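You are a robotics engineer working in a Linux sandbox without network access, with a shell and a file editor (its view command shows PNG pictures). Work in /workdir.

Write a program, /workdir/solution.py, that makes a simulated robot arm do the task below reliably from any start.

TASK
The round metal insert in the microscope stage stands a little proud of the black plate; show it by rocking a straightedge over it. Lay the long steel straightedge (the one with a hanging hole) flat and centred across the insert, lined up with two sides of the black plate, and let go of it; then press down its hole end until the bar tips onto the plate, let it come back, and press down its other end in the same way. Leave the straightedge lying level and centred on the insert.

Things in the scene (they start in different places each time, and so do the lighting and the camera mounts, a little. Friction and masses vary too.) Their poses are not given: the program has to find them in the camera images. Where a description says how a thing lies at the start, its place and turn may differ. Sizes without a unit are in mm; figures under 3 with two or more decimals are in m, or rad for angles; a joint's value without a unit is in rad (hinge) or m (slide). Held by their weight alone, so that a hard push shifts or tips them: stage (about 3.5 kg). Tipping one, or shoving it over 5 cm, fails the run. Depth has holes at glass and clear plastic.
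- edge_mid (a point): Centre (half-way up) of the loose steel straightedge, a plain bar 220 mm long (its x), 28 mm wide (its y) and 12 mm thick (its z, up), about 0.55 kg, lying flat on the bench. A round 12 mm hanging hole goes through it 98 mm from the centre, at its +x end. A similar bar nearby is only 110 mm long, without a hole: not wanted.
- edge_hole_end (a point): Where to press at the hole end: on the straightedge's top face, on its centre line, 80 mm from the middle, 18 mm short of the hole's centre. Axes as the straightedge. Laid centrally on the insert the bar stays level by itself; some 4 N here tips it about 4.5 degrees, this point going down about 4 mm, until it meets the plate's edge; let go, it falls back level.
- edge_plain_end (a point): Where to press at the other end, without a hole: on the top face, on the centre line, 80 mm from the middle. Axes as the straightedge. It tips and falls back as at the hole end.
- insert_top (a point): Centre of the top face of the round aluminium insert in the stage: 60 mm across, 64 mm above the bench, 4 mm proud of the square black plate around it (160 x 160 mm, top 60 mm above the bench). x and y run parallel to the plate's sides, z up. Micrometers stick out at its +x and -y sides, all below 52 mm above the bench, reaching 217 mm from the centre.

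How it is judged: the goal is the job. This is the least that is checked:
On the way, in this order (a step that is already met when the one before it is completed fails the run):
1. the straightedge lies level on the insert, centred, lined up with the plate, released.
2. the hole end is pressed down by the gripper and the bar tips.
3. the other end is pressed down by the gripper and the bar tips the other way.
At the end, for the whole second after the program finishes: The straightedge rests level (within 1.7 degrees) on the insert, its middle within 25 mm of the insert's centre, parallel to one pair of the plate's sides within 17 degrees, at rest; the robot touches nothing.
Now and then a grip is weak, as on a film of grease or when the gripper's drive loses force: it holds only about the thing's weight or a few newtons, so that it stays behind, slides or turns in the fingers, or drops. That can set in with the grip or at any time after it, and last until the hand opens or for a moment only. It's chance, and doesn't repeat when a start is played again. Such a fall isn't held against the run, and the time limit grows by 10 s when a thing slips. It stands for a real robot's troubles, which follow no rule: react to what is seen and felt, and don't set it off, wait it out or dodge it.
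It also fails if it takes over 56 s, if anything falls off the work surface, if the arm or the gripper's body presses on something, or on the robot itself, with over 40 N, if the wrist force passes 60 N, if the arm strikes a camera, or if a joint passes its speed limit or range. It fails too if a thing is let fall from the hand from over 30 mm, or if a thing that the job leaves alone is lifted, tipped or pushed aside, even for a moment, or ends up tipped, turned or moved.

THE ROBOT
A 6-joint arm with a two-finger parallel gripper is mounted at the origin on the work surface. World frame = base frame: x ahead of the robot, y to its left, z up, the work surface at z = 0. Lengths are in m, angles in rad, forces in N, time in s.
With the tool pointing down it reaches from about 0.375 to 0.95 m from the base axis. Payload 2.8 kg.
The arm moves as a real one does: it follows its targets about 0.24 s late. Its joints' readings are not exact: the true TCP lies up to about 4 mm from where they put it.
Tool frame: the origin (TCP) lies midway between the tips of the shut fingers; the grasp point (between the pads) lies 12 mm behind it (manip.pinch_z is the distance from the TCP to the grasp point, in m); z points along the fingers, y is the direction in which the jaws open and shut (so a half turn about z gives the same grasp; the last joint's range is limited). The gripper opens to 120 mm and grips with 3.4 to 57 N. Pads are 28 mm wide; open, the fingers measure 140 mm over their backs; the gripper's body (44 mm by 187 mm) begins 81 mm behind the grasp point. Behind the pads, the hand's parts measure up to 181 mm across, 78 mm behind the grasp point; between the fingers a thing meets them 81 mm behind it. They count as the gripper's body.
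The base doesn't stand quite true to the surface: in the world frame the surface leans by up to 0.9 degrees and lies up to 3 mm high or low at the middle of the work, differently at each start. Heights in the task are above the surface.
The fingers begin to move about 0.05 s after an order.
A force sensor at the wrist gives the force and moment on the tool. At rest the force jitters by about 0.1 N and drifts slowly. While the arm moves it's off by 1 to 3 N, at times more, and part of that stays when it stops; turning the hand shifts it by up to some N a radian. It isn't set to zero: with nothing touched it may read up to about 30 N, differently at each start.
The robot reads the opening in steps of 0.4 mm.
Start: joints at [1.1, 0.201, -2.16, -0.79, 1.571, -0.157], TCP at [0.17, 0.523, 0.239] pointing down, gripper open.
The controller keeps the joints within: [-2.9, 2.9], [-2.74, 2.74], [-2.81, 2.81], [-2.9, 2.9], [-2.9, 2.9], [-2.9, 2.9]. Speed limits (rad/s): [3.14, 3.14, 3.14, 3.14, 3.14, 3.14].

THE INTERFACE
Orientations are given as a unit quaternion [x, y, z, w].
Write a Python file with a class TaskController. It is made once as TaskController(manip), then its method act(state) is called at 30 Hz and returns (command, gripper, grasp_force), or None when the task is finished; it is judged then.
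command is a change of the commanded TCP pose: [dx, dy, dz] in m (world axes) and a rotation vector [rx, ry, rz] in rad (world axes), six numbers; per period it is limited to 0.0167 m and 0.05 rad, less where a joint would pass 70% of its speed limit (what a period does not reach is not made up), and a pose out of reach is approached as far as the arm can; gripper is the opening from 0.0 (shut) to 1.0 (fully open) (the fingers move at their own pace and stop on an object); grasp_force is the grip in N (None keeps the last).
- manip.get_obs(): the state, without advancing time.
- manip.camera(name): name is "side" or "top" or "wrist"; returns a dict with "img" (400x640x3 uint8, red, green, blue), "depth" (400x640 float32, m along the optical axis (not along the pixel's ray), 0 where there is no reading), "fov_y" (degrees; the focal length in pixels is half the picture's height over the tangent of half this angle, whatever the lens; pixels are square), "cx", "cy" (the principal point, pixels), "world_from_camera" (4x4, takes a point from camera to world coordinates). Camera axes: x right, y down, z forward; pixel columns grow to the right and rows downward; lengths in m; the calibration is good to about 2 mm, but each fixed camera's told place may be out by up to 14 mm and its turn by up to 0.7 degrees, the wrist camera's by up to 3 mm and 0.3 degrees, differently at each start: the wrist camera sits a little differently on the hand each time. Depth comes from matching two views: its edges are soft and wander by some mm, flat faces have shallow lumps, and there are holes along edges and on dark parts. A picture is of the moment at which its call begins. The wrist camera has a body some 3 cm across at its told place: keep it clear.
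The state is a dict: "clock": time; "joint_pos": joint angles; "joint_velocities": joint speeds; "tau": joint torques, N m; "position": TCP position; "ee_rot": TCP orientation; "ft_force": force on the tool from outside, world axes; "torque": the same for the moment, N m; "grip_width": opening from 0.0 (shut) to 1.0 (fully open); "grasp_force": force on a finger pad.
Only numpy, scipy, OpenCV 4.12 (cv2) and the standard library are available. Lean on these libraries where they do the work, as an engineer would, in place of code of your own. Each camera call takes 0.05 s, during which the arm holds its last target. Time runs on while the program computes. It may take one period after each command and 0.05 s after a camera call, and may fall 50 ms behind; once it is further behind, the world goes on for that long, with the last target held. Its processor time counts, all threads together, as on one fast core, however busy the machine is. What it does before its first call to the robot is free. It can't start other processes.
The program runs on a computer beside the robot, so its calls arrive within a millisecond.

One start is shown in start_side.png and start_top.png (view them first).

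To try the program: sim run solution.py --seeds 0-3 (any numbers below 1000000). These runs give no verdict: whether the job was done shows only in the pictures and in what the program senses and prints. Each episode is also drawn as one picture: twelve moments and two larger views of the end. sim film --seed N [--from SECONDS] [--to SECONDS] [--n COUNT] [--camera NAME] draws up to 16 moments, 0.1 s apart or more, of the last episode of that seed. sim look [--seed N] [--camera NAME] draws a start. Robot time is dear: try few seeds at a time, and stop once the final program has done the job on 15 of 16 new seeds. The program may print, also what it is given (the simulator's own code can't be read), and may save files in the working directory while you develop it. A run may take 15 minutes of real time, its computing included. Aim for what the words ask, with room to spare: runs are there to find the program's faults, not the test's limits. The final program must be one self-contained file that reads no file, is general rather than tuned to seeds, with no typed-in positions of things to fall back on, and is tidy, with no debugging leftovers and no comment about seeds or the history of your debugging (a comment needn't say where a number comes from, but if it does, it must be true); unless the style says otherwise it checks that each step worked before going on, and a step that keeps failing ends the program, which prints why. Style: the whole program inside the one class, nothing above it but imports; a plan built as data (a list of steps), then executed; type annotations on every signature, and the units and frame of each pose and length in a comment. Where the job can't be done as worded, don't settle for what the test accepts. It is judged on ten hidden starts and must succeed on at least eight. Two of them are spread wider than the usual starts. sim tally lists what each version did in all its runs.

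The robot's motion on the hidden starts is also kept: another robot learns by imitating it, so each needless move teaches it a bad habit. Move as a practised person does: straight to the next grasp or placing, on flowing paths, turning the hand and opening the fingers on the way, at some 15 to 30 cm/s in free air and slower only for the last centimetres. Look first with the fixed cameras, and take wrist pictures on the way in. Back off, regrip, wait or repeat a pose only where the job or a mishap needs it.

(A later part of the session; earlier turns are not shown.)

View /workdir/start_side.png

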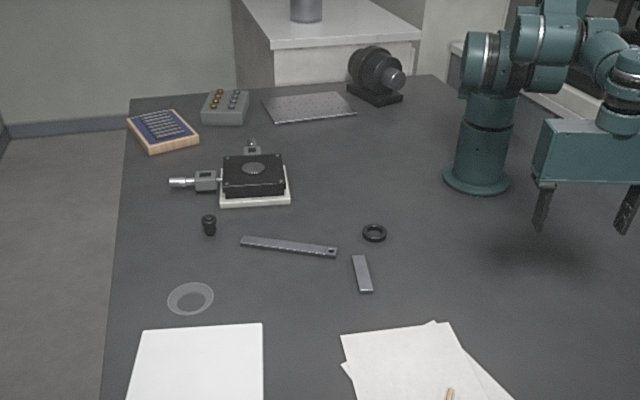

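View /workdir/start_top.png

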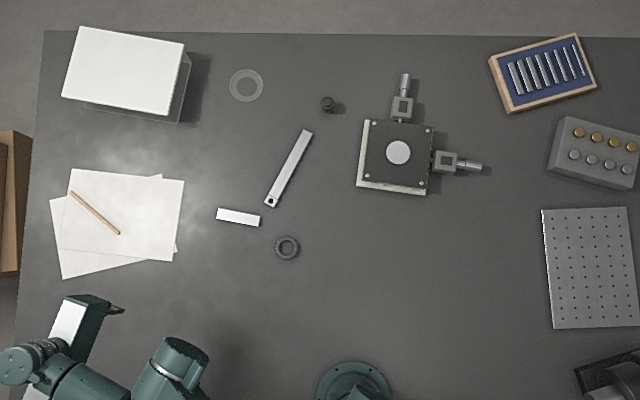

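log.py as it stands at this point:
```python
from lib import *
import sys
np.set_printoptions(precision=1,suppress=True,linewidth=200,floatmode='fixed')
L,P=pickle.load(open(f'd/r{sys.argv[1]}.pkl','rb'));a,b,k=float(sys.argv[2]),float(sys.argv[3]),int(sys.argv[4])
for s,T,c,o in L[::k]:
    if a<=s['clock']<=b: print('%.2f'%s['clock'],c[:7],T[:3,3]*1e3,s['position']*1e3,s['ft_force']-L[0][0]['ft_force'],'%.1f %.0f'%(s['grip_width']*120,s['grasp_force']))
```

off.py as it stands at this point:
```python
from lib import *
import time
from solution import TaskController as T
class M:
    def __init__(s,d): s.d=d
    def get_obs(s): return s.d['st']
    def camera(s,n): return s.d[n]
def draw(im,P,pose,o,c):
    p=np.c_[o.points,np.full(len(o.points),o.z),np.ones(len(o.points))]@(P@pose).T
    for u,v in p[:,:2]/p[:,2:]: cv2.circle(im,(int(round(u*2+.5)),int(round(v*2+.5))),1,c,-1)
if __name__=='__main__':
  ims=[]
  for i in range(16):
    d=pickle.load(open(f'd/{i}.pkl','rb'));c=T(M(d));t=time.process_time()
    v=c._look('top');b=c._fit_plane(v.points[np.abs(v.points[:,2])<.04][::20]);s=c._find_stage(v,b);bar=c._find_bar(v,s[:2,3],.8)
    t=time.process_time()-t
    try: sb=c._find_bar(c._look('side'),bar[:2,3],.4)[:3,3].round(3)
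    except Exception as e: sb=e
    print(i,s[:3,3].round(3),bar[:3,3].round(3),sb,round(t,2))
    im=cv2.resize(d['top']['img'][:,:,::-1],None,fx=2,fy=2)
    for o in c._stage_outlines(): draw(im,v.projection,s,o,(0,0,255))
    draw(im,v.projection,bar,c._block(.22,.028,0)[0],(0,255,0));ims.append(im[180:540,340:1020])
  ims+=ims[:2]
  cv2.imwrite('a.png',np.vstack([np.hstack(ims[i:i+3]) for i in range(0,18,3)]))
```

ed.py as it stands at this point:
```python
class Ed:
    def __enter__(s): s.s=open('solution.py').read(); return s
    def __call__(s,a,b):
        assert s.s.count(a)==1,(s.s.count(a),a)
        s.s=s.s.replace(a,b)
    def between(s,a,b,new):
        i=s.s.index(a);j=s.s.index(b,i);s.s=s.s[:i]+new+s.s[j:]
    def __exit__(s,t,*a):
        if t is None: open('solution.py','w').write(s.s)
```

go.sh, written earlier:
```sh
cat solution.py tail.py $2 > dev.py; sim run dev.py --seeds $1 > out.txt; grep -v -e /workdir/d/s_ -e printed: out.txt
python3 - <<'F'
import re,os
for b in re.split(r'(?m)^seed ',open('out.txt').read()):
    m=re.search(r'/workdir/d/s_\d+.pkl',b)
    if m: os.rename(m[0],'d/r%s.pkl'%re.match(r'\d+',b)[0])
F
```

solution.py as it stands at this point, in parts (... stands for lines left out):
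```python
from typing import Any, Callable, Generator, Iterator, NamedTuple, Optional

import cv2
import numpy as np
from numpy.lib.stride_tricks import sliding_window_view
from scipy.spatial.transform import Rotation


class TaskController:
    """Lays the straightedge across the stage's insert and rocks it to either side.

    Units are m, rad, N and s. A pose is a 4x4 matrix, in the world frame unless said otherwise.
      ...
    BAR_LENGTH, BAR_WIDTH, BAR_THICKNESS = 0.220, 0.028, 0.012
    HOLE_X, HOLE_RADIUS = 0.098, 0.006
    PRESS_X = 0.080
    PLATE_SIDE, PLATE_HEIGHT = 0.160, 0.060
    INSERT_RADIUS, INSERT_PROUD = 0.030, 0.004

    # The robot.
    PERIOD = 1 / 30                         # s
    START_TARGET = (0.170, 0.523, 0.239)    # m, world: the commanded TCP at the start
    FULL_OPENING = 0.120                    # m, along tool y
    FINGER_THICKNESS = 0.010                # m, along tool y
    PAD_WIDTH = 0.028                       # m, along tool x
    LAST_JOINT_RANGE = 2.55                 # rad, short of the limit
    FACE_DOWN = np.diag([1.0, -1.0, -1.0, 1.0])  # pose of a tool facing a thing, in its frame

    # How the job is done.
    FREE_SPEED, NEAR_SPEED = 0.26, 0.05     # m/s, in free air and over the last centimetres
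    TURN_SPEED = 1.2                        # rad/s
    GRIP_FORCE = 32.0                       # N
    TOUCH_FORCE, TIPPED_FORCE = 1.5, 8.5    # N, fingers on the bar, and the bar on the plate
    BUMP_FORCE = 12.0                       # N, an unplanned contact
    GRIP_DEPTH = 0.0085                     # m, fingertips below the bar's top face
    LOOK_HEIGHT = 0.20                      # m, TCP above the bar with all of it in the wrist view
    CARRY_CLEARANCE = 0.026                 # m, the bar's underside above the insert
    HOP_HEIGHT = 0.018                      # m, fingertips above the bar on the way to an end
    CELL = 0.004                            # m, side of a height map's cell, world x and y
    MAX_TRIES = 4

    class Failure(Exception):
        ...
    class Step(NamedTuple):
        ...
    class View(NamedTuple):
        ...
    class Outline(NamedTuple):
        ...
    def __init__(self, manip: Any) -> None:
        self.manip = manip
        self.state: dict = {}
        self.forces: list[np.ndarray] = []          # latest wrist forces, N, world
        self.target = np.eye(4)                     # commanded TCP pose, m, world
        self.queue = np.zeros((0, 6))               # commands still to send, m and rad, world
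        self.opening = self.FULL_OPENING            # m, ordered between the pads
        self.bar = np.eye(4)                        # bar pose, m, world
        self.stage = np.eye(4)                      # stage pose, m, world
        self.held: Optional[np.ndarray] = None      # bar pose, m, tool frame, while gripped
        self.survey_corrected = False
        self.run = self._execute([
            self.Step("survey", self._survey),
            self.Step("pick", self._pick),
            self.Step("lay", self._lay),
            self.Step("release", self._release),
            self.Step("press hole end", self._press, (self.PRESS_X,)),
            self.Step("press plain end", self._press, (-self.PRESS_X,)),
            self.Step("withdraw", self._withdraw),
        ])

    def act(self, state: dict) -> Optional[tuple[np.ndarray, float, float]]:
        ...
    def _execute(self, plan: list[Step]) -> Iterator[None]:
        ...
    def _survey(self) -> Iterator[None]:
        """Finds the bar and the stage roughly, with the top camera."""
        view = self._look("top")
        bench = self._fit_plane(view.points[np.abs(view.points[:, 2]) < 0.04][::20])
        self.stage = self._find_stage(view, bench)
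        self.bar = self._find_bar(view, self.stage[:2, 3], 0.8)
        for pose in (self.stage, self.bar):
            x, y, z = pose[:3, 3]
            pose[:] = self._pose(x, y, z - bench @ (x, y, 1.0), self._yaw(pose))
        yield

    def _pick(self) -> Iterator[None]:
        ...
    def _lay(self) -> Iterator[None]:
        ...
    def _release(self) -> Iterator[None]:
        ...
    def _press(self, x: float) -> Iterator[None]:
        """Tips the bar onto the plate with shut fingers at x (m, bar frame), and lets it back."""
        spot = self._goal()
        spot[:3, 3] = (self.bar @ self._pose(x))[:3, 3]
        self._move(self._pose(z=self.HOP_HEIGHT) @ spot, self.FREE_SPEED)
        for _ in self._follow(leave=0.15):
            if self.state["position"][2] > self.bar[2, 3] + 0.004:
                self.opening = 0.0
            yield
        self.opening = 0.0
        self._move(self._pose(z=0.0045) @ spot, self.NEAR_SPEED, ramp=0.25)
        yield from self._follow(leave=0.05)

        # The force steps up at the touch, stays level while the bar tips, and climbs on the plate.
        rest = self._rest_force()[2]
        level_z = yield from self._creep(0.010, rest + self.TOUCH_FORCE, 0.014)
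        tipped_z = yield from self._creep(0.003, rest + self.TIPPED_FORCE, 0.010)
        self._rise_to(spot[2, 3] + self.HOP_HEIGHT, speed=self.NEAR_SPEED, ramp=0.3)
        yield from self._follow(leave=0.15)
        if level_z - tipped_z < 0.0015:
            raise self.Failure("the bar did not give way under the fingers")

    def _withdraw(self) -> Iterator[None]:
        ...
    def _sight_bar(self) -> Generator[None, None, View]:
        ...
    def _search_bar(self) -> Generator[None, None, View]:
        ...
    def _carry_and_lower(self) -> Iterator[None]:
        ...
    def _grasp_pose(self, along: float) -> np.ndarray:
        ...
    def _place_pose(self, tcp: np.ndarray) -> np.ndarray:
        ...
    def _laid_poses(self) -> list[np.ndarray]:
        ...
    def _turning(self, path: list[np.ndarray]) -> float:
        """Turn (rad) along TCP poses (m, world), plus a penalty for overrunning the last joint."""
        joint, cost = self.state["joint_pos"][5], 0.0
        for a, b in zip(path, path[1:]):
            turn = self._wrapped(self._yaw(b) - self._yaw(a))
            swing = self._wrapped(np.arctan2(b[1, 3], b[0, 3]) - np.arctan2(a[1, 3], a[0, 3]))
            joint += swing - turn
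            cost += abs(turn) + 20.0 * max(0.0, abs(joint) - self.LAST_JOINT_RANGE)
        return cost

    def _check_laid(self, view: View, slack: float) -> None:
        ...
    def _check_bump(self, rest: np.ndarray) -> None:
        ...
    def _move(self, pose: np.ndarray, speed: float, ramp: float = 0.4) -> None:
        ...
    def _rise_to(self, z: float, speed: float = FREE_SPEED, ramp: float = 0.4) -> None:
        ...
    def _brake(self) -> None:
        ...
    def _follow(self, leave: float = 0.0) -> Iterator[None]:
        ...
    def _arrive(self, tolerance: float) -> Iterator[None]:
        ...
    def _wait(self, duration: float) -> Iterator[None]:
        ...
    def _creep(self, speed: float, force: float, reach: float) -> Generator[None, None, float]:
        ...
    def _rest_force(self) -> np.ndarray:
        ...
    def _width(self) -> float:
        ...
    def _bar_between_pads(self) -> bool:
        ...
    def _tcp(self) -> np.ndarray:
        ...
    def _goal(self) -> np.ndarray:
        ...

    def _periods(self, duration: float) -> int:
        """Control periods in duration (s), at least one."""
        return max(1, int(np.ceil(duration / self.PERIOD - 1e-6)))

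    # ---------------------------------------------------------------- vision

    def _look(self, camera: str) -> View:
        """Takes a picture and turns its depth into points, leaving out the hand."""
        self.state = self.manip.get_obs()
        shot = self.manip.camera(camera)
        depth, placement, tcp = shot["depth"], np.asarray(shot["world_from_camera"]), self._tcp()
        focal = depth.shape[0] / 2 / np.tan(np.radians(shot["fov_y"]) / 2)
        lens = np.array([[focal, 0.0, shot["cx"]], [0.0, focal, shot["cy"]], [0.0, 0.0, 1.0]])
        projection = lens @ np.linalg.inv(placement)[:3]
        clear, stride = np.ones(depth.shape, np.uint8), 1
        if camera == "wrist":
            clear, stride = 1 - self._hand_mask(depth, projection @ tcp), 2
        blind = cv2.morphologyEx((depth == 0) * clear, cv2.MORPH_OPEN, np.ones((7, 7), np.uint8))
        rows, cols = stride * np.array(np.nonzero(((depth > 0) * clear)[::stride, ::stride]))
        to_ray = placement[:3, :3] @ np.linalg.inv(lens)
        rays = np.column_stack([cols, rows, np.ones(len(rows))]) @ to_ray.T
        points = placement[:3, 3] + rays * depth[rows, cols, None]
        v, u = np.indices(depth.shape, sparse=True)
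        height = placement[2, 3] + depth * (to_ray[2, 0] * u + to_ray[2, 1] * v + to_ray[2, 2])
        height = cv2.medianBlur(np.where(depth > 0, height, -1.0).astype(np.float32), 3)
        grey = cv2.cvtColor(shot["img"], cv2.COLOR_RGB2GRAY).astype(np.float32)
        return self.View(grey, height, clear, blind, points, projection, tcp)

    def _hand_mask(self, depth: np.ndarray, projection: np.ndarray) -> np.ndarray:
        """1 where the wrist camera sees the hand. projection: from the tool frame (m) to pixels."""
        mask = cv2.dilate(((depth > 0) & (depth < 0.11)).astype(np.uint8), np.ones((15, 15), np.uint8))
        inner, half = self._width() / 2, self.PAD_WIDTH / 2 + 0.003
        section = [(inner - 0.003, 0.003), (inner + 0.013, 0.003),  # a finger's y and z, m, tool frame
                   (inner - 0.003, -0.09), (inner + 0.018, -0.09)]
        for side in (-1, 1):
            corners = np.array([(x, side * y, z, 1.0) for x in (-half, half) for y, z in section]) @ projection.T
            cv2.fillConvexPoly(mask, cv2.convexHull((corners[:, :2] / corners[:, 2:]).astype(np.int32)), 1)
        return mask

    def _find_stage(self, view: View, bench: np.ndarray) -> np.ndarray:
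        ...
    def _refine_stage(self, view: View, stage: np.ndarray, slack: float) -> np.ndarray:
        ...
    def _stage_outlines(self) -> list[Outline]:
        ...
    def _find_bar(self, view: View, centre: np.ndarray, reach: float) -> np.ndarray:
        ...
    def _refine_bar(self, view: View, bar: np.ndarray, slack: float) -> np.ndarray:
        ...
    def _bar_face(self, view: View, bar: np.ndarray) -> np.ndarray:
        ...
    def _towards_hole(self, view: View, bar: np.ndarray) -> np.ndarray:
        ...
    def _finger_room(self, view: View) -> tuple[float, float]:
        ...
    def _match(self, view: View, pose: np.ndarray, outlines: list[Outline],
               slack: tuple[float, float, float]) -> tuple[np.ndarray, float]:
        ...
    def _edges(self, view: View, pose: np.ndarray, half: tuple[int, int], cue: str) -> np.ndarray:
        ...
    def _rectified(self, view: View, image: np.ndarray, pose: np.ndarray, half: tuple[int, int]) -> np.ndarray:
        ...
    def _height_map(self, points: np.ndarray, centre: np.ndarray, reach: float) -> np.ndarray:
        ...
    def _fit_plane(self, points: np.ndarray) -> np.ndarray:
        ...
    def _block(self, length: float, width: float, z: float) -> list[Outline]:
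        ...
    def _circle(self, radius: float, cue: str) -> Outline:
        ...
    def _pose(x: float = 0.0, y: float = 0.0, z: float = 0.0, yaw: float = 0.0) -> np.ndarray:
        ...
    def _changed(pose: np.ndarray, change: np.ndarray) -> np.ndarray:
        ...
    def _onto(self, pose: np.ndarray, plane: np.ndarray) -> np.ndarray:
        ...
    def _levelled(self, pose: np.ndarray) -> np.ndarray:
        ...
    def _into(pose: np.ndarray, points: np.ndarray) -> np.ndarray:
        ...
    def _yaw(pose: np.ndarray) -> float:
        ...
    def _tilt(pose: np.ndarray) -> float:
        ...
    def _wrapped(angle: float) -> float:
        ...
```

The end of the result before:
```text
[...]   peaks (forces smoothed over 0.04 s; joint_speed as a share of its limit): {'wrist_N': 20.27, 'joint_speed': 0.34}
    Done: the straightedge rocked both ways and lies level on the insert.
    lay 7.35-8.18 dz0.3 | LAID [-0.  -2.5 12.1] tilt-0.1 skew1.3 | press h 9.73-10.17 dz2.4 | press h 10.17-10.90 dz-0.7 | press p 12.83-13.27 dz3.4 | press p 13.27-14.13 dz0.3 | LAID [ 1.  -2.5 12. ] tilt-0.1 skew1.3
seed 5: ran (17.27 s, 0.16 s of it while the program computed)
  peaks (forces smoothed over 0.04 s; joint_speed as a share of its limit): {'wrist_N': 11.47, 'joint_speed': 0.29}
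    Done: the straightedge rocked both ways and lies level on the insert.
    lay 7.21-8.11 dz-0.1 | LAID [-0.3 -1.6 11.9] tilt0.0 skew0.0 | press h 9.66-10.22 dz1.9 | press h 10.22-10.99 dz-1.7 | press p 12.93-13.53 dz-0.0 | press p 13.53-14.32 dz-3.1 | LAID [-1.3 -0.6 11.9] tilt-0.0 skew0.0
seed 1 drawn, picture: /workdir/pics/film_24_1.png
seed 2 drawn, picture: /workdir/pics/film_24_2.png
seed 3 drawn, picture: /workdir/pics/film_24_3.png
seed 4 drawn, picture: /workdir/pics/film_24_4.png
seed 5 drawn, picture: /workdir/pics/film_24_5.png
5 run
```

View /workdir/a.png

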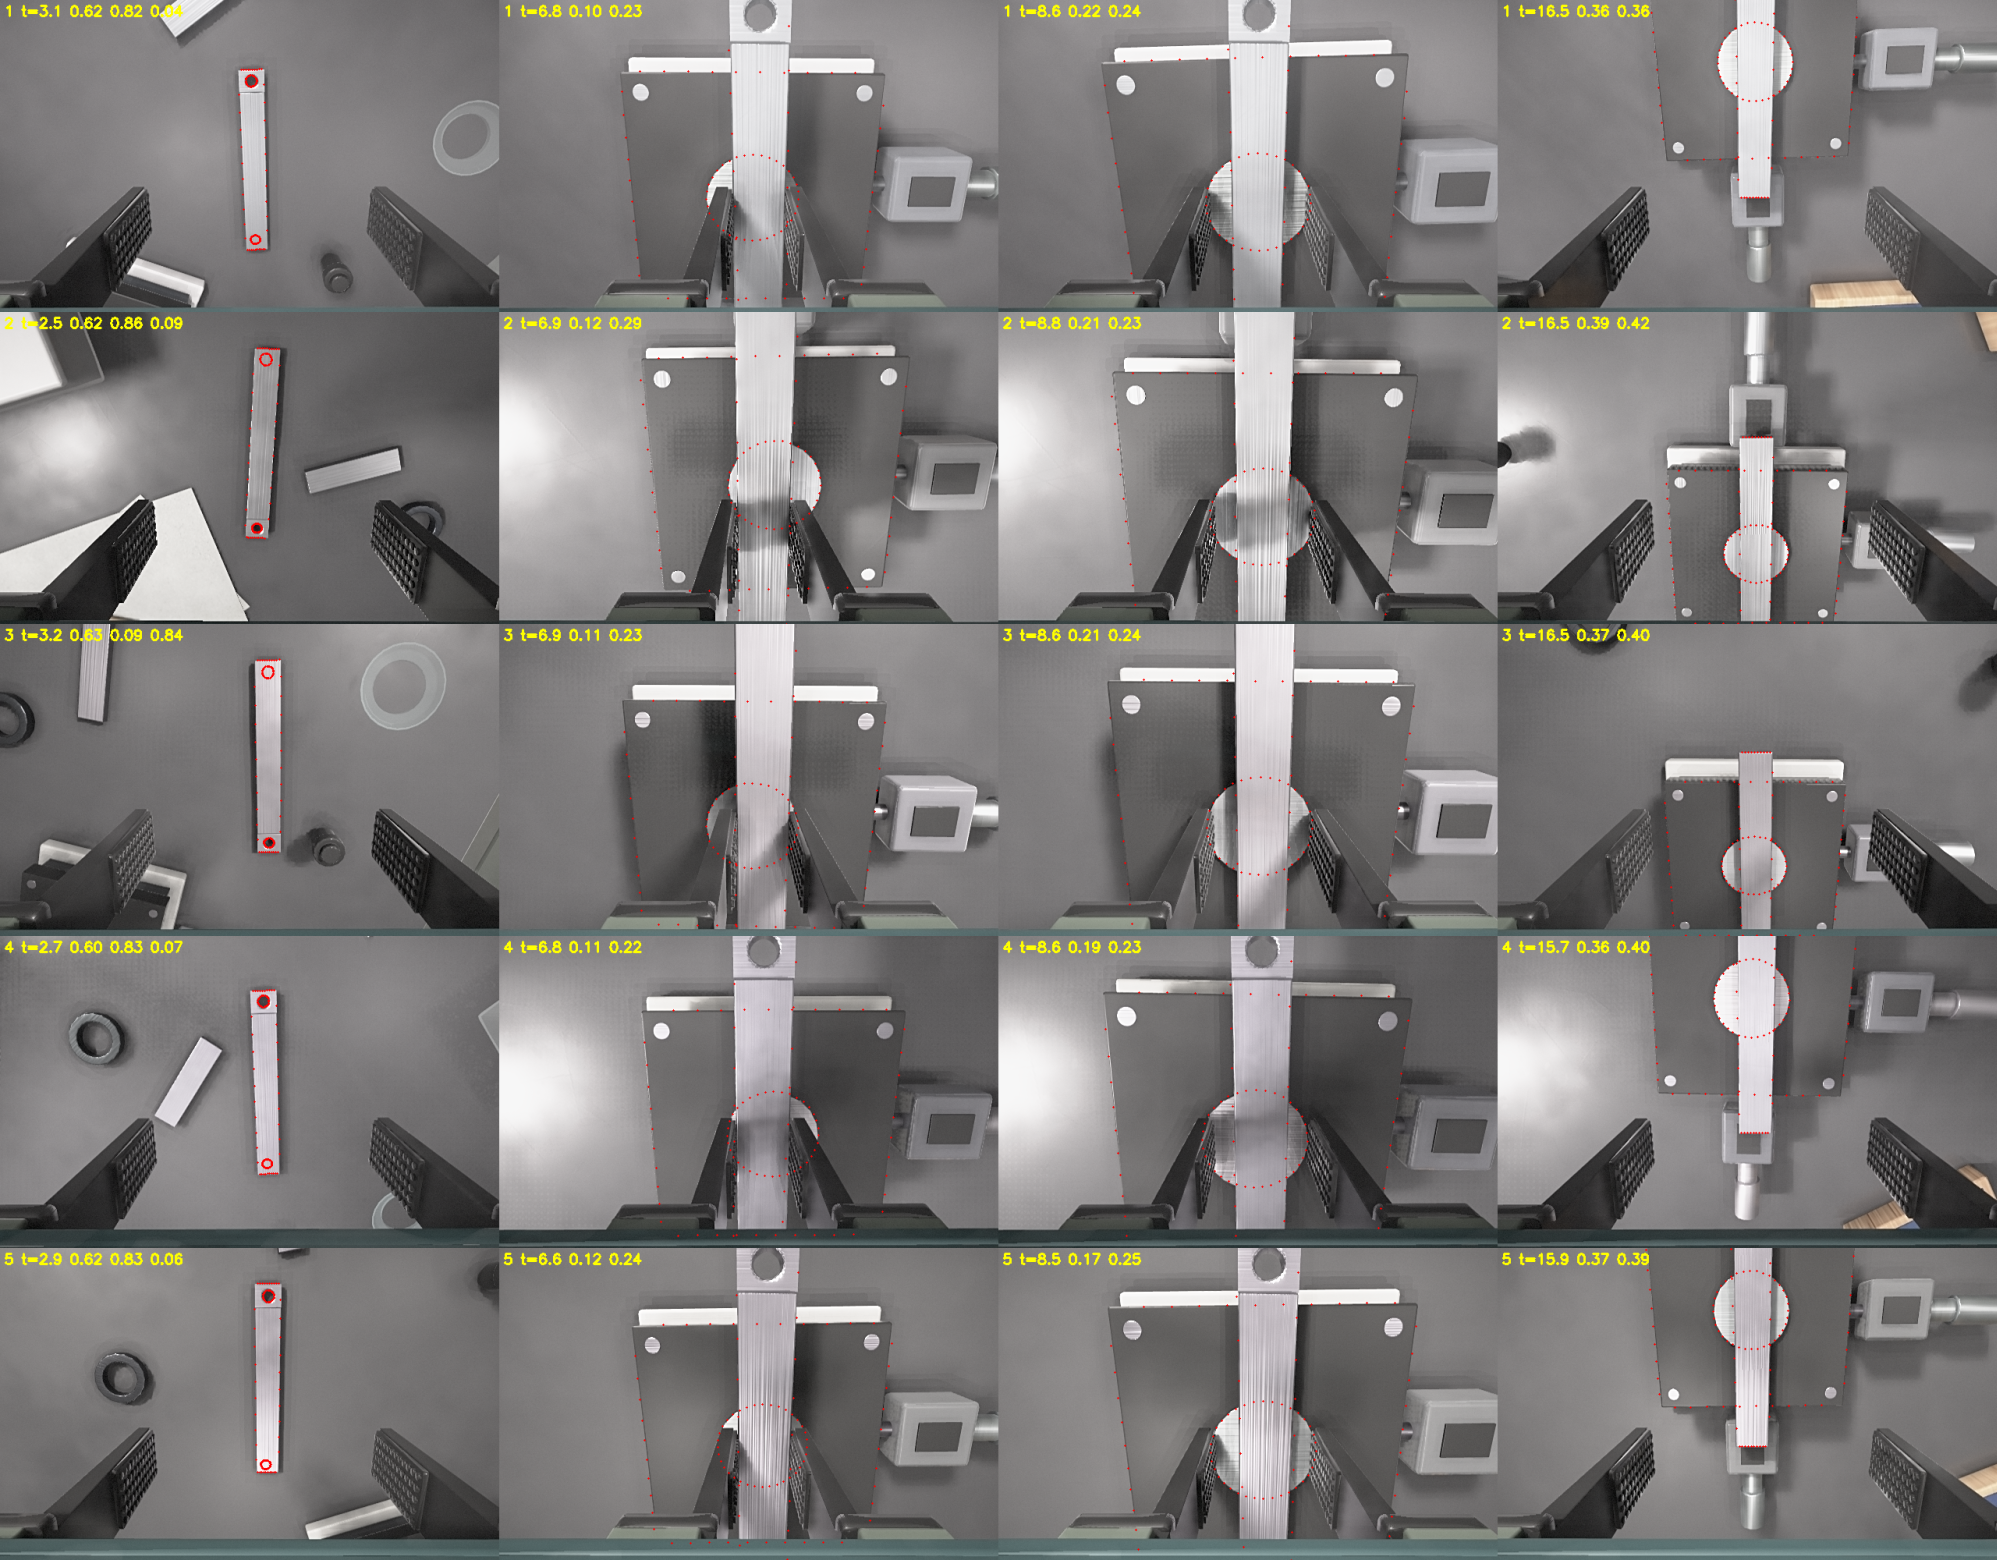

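```bash
cd /workdir; python3 log.py 4 3.7 4.9 2; python3 - <<'E'
from off import *
np.set_printoptions(precision=1,suppress=True,linewidth=200)
ims=[]
for i in range(16):
    d=pickle.load(open(f'd/{i}.pkl','rb'));c=T(M(d));c.state=d['st']
    P,ok=cloud(d['wrist']);Q=c._into(c._tcp(),P[ok])*1e3
    out=[]
    for s in(-1,1):
        q=Q[(abs(Q[:,0])<30)&(abs(Q[:,1]*s-65)<15)&(Q[:,2]>-50)&(Q[:,2]<30)]
        out+=[np.percentile(q[:,2],[90,97,99,100])]
        if i<6:
            im=np.zeros((400,300,3),'uint8')
            for x,y,z in q: im[int(z*5+250),int(x*5+150)]=255
            im[250]=(0,0,255);ims.append(im)
    print(i,*out)
cv2.imwrite('a.png',np.vstack([np.hstack(ims[::2]),np.hstack(ims[1::2])]))
E
```

View /workdir/a.png

```text
3.73 pick [575.3 251.7   3.2] [574.7 252.3  15.9] [ 2.9 -0.7  0.9] 56.2 0
3.80 pick [575.3 251.7   2.6] [574.9 252.1  12.0] [ 2.3 -0.7  0.3] 56.2 0
3.87 pick [575.3 251.7   2.5] [574.8 252.0   8.6] [ 2.0 -0.5 -0.1] 56.2 0
3.93 pick [575.3 251.7   2.5] [574.8 251.9   5.9] [ 2.3 -0.5 -0.2] 56.2 0
4.00 pick [575.3 251.7   2.5] [574.8 251.9   4.3] [ 2.1 -1.1 -0.3] 56.2 0
4.07 pick [575.3 251.7   2.5] [575.0 251.9   3.5] [ 2.0 -0.5 -0.3] 56.2 0
4.13 pick [575.3 251.7   2.5] [574.3 251.8   3.2] [-5.4 -0.0  7.5] 50.0 3
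4.20 pick [575.3 251.7   2.5] [576.0 251.9   3.4] [ 5.3 -3.6 -1.9] 34.3 0
4.27 lay [575.3 251.7   3.0] [575.9 251.8   3.4] [ 4.4 -1.7 -2.5] 27.7 32
4.33 lay [575.3 251.7   5.7] [576.0 252.2   3.3] [ 1.1 -0.9  4.2] 27.7 32
4.40 lay [575.3 251.7  12.8] [576.2 252.2   3.4] [ 2.6 -0.6  2.9] 27.7 32
4.47 lay [575.3 251.7  24.8] [576.2 252.3   3.3] [ 2.1 -0.6  3.1] 27.7 32
4.53 lay [575.3 251.7  40.3] [575.9 252.1   3.4] [ 4.3  0.2 -3.7] 27.7 32
4.60 lay [575.3 251.7  56.9] [573.4 251.4   5.2] [ 1.1 -0.7 -9.2] 27.7 32
4.67 lay [575.3 251.7  72.3] [573.8 251.7  14.7] [ 2.2  0.2 -7.2] 27.7 32
4.73 lay [575.5 251.0  84.4] [575.8 252.0  28.0] [ 4.2 -2.0 -5.3] 27.7 32
4.80 lay [576.3 248.2  91.5] [576.3 252.3  42.0] [ 3.1 -1.5 -3.8] 27.7 32
4.87 lay [578.0 241.9  94.2] [576.8 252.4  56.1] [ 3.3  1.2 -2.9] 27.7 32
0 [-10.4  -1.8   9.2  27.2] [-10.   -2.9   7.4  27.8]
1 [-10.   -1.3  11.3  29.7] [-10.4  -4.    4.9  29.6]
2 [-9.3 -1.1 10.5 29.9] [-9.2 -2.   8.5 29.1]
3 [-10.5  -1.3  13.8  29.3] [-10.3  -3.1   9.8  28.9]
4 [-7.3  1.2 11.1 29.4] [-7.9 -0.5  7.7 29.9]
5 [-9.   0.1 12.9 29.6] [-9.4 -3.   5.9 29.9]
6 [-12.5  -4.7   6.3  29.8] [-11.3  -5.3   4.9  29.4]
7 [-10.1  -3.1   5.7  27.6] [-10.7  -4.1   6.2  26.6]
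8 [-11.4  -2.3   7.9  29.4] [-11.9  -4.4   5.4  27.5]
9 [-11.6  -3.    8.9  29.8] [-12.2  -5.6   4.1  30. ]
10 [-9.8 -2.3  8.3 28.5] [-10.   -3.    5.2  27.9]
11 [-8.7 -1.2 10.4 29.9] [-9.9 -3.2  5.8 29. ]
12 [-12.7  -3.8   6.9  29.3] [-11.9  -4.5   6.3  29.3]
13 [-11.4  -2.9   8.6  29.6] [-11.6  -4.7   6.   29.1]
14 [-10.6  -2.4   8.6  29.2] [-10.3  -3.6   5.4  29.9]
15 [-12.6  -4.9   4.7  26.2] [-11.9  -4.6   5.1  29.1]
```

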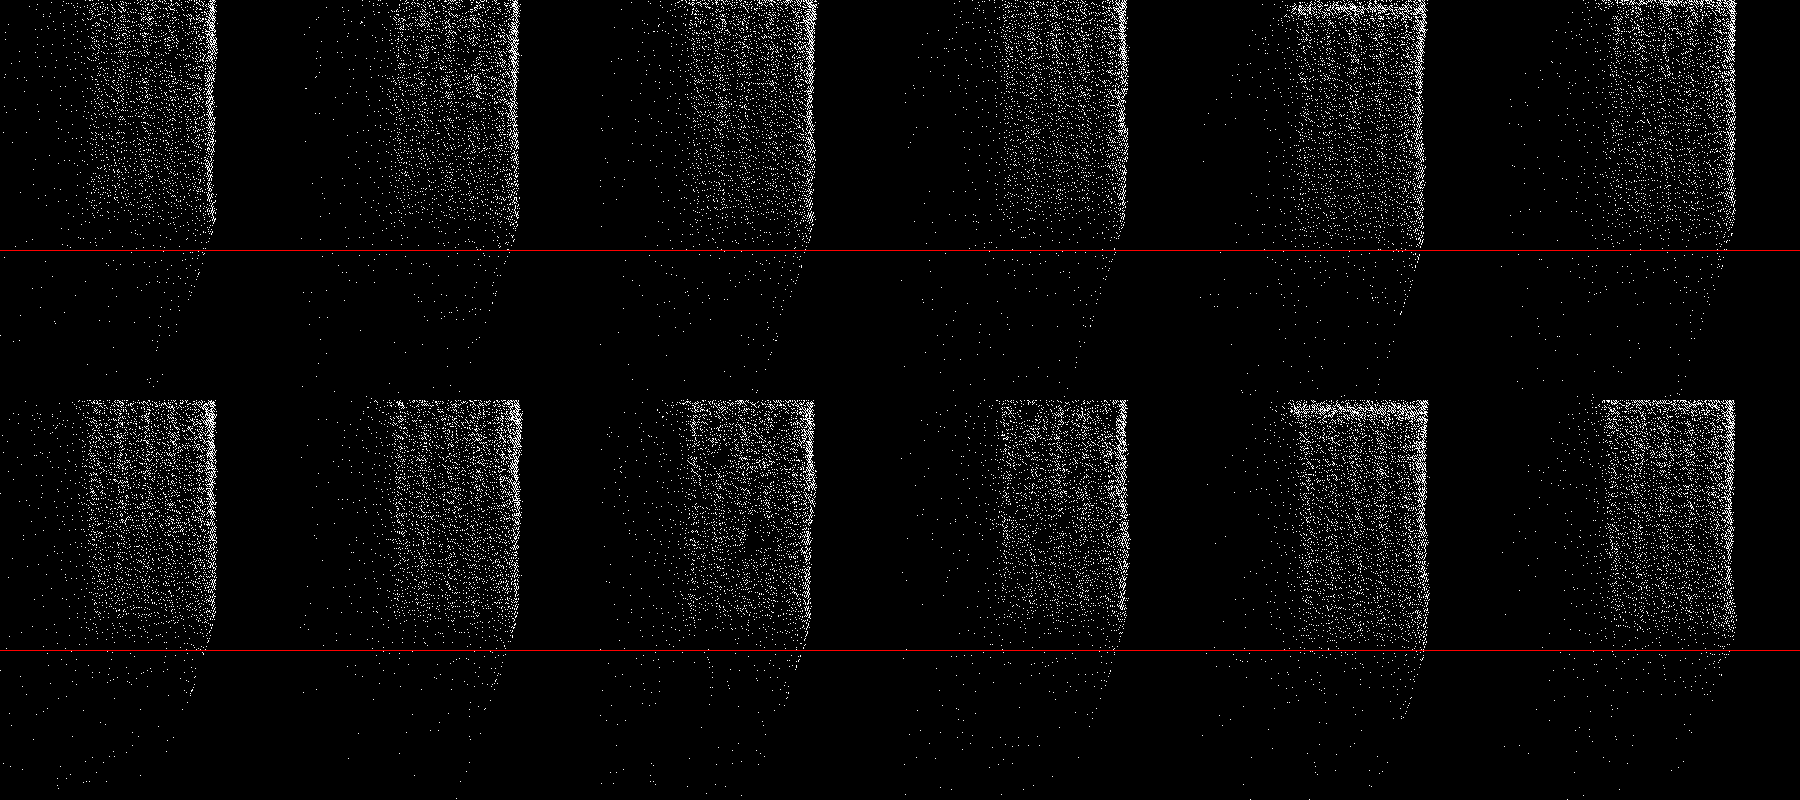

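```bash
cd /workdir; python3 - <<'E'
from off import *
from scipy.ndimage import gaussian_filter1d as g
def led(cam,st):
    c=T(None);c.state=st
    P,ok=cloud(cam);Q=c._into(c._tcp(),P[ok])*1e3
    q=Q[(abs(Q[:,0])<9)&(abs(abs(Q[:,1])-62)<7)]
    h,e=np.histogram(q[:,2],120,(-63,-39));h=g(h.astype(float),4);k=h.argmax()
    return round(e[k]+.1,1),round(h[k]/np.median(h),1)
for i in range(16):
    d=pickle.load(open(f'd/{i}.pkl','rb'));print(i,*led(d['wrist'],d['st']),[-1.3,-1,-.5,-1.5,2.9,.9,*['']*10][i])
E
```

```text
0 -51.7 2.3 -1.3
1 -51.7 2.3 -1
2 -50.9 2.5 -0.5
3 -53.1 2.2 -1.5
4 -48.1 2.3 2.9
5 -49.9 2.3 0.9
6 -53.5 2.6 
7 -51.7 2.2 
8 -52.7 2.4 
9 -53.5 2.4 
10 -50.7 2.4 
11 -50.1 2.3 
12 -54.3 2.7 
13 -53.3 2.6 
14 -52.1 2.3 
15 -54.1 2.4
```

```bash
cd /workdir; python3 - <<'E'
from ed import Ed
with Ed() as r:
    r("from scipy.spatial","from scipy.ndimage import gaussian_filter1d\nfrom scipy.spatial")
    r("    LAST_JOINT_RANGE","    PAD_LEDGE = -0.0515                     # m, tool z of the pads' rear ends\n    LAST_JOINT_RANGE") if False else None
    r("    LAST_JOINT_RANGE = ","    PAD_LEDGE = -0.0515                     # m, tool z of the pads' rear ends\n    LAST_JOINT_RANGE = ")
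    r("GRIP_DEPTH = 0.0085","GRIP_DEPTH = 0.009 ")
    r("        self.survey_corrected = False\n","        self.camera_error = 0.0                     # m, tool z, in the wrist camera's told place\n        self.survey_corrected = False\n")
    r('''        view = self._look("top")
''','''        self._calibrate_wrist_camera()
        view = self._look("top")
''')
    r.between("    def _look(","    def _hand_mask",'''    def _calibrate_wrist_camera(self) -> None:
        """Measures the camera's error along the fingers, from where it sees the pads' rear ends."""
        shot = self.manip.camera("wrist")
        cloud = self._cloud(shot, np.linalg.inv(self._tcp()) @ shot["world_from_camera"])
        x, y, z = cloud[shot["depth"] > 0].T  # m, tool frame
        on_pads = (np.abs(x) < 0.009) & (np.abs(np.abs(y) - self._width() / 2 - 0.002) < 0.007)
        counts, errors = np.histogram(z[on_pads] - self.PAD_LEDGE, 50, (-0.005, 0.005))
        density = gaussian_filter1d(counts.astype(float), 4)
        if density.max() > 1.4 * density.min():
            self.camera_error = errors[density.argmax()]

    def _look(self, camera: str) -> View:
        """Takes a picture and turns its depth into points, leaving out the hand."""
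        self.state = self.manip.get_obs()
        shot = self.manip.camera(camera)
        depth, placement, tcp = shot["depth"], np.array(shot["world_from_camera"]), self._tcp()
        on_wrist = camera == "wrist"
        if on_wrist:
            placement[:3, 3] -= self.camera_error * tcp[:3, 2]
        projection = self._lens(shot) @ np.linalg.inv(placement)[:3]
        clear = 1 - self._hand_mask(depth, projection @ tcp) if on_wrist else np.ones(depth.shape, np.uint8)
        blind = cv2.morphologyEx((depth == 0) * clear, cv2.MORPH_OPEN, np.ones((7, 7), np.uint8))
        cloud = self._cloud(shot, placement)
        height = cv2.medianBlur(np.where(depth > 0, cloud[..., 2], np.float32(-1.0)), 3)
        sample = np.s_[::2, ::2] if on_wrist else np.s_[:, :]
        points = cloud[sample][(depth * clear)[sample] > 0].astype(float)
        grey = cv2.cvtColor(shot["img"], cv2.COLOR_RGB2GRAY).astype(np.float32)
        return self.View(grey, height, clear, blind, points, projection, tcp)

    @staticmethod
    def _lens(shot: dict) -> np.ndarray:
        """The camera matrix, in pixels."""
        focal = len(shot["depth"]) / 2 / np.tan(np.radians(shot["fov_y"]) / 2)
        return np.array([[focal, 0.0, shot["cx"]], [0.0, focal, shot["cy"]], [0.0, 0.0, 1.0]])

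    def _cloud(self, shot: dict, placement: np.ndarray) -> np.ndarray:
        """A point (m) per pixel, in the frame in which placement gives the camera's pose (m)."""
        depth = shot["depth"]
        rows, cols = np.indices(depth.shape, np.float32, sparse=True)
        to_frame = np.column_stack([placement[:3, :3] @ np.linalg.inv(self._lens(shot)), placement[:3, 3]])
        return cv2.transform(cv2.merge([cols * depth, rows * depth, depth]), to_frame)

''')
    r("self._pose(z=0.0045) @ spot","self._pose(z=0.003) @ spot")
E
cat > drop.py <<'E'
    n=0
    def hack(s,st,r):
        if r is None or s.cur!='lay' and not s.n: return r
        if not hasattr(s,'D'):
            x,y=s.P[1]['fits'][0][1][:2,3]
            tab={(.488,-.083):9,(.474,-.06):.2,(.636,-.046):.16,(.652,-.249):.11,(.514,-.219):.06,(.592,-.172):.004,(.627,-.177):.14,(.618,-.111):.125,(.628,-.058):.09,(.497,-.144):.18}
            s.D=tab[min(tab,key=lambda k:abs(k[0]-x)+abs(k[1]-y))]
        if s.n or np.hypot(*(st['position']-s.stage[:3,3])[:2])<s.D: s.n+=1
        if s.n==1: print('DROP',s.D,st['clock'])
        if 0<s.n<4: return r[0],.27,r[2]
        return r
E
bash go.sh 6-11 drop.py
```

```text
seed 6: ran (16.75 s, 0.12 s of it while the program computed)
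  peaks (forces smoothed over 0.04 s; joint_speed as a share of its limit): {'wrist_N': 12.69, 'joint_speed': 0.27}
    DROP 9 3.9333
    Done: the straightedge rocked both ways and lies level on the insert.
    lay 6.75-7.65 dz-0.3 | LAID [-0.  -0.5 11.9] tilt0.0 skew-0.0 | press h 9.20-9.83 dz-0.8 | press h 9.83-10.53 dz-3.9 | press p 12.53-13.13 dz-0.8 | press p 13.13-13.73 dz-3.8 | LAID [-1.  -2.5 11.9] tilt-0.1 skew1.3
seed 7: ran (21.67 s, 0.12 s of it while the program computed)
  peaks (forces smoothed over 0.04 s; joint_speed as a share of its limit): {'wrist_N': 13.06, 'joint_speed': 0.28}
    DROP 0.2 5.8083
    6.0 s: 'lay' failed: the bar slipped out of the fingers
    Done: the straightedge rocked both ways and lies level on the insert.
    lay 12.04-12.74 dz0.1 | LAID [-0.  -2.2 12. ] tilt0.0 skew0.9 | press h 14.29-14.93 dz-1.6 | press h 14.93-15.59 dz-4.8 | press p 17.56-18.16 dz-0.0 | press p 18.16-18.73 dz-2.8 | LAID [ 1.1 -3.2 11.9] tilt0.1 skew1.8
seed 8: ran (23.27 s, 0.12 s of it while the program computed)
  peaks (forces smoothed over 0.04 s; joint_speed as a share of its limit): {'wrist_N': 11.61, 'joint_speed': 0.28}
    DROP 0.16 5.7333
    6.0 s: 'lay' failed: the bar slipped out of the fingers
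    Done: the straightedge rocked both ways and lies level on the insert.
    lay 12.67-13.73 dz-0.5 | LAID [-0.3  1.  11.8] tilt-0.0 skew-0.9 | press h 15.28-15.95 dz-1.0 | press h 15.95-16.82 dz-4.3 | press p 18.82-19.42 dz-1.2 | press p 19.42-20.22 dz-4.4 | LAID [ 0.8  2.  11.8] tilt-0.1 skew1.3
seed 9: ran (24.37 s, 0.12 s of it while the program computed)
  peaks (forces smoothed over 0.04 s; joint_speed as a share of its limit): {'wrist_N': 11.93, 'joint_speed': 0.28}
    DROP 0.11 6.575
    6.8 s: 'lay' failed: the bar slipped out of the fingers
    Done: the straightedge rocked both ways and lies level on the insert.
    lay 13.81-14.81 dz-0.4 | LAID [-0.6 -0.2 11.9] tilt0.0 skew-0.0 | press h 16.32-16.99 dz-1.5 | press h 16.99-17.79 dz-4.8 | press p 19.79-20.46 dz-0.9 | press p 20.46-21.39 dz-4.1 | LAID [-0.6 -0.2 11.9] tilt0.1 skew-0.0
seed 10: ran (22.05 s, 0.13 s of it while the program computed)
  peaks (forces smoothed over 0.04 s; joint_speed as a share of its limit): {'wrist_N': 12.56, 'joint_speed': 0.27}
    DROP 0.06 6.9167
    7.2 s: 'lay' failed: the bar slipped out of the fingers
    Done: the straightedge rocked both ways and lies level on the insert.
    lay 11.88-12.75 dz-0.2 | LAID [-1.1 -0.3 11.9] tilt0.1 skew0.9 | press h 14.30-14.93 dz-0.6 | press h 14.93-15.53 dz-3.6 | press p 17.50-18.13 dz-1.9 | press p 18.13-19.07 dz-4.9 | LAID [-2.1 -1.4 11.9] tilt0.1 skew1.3
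seed 11: ran (17.04 s, 0.24 s of it while the program computed)
  peaks (forces smoothed over 0.04 s; joint_speed as a share of its limit): {'wrist_N': 11.65, 'joint_speed': 0.31}
    0.1 s: 'survey' failed: the straightedge is not to be seen
    DROP 0.004 7.4417
    Done: the straightedge rocked both ways and lies level on the insert.
    lay 7.41-7.58 dz4.6 | LAID [ 1.  -5.1 11.9] tilt0.0 skew1.1 | press h 9.12-9.76 dz-0.4 | press h 9.76-10.66 dz-3.9 | press p 12.66-13.22 dz-1.0 | press p 13.22-14.09 dz-4.1 | LAID [ 1.9 -6.1 12. ] tilt0.1 skew0.2
seed 6 drawn, picture: /workdir/pics/film_30_6.png
seed 7 drawn, picture: /workdir/pics/film_30_7.png
seed 8 drawn, picture: /workdir/pics/film_30_8.png
seed 9 drawn, picture: /workdir/pics/film_30_9.png
seed 10 drawn, picture: /workdir/pics/film_30_10.png
seed 11 drawn, picture: /workdir/pics/film_30_11.png
6 run
```

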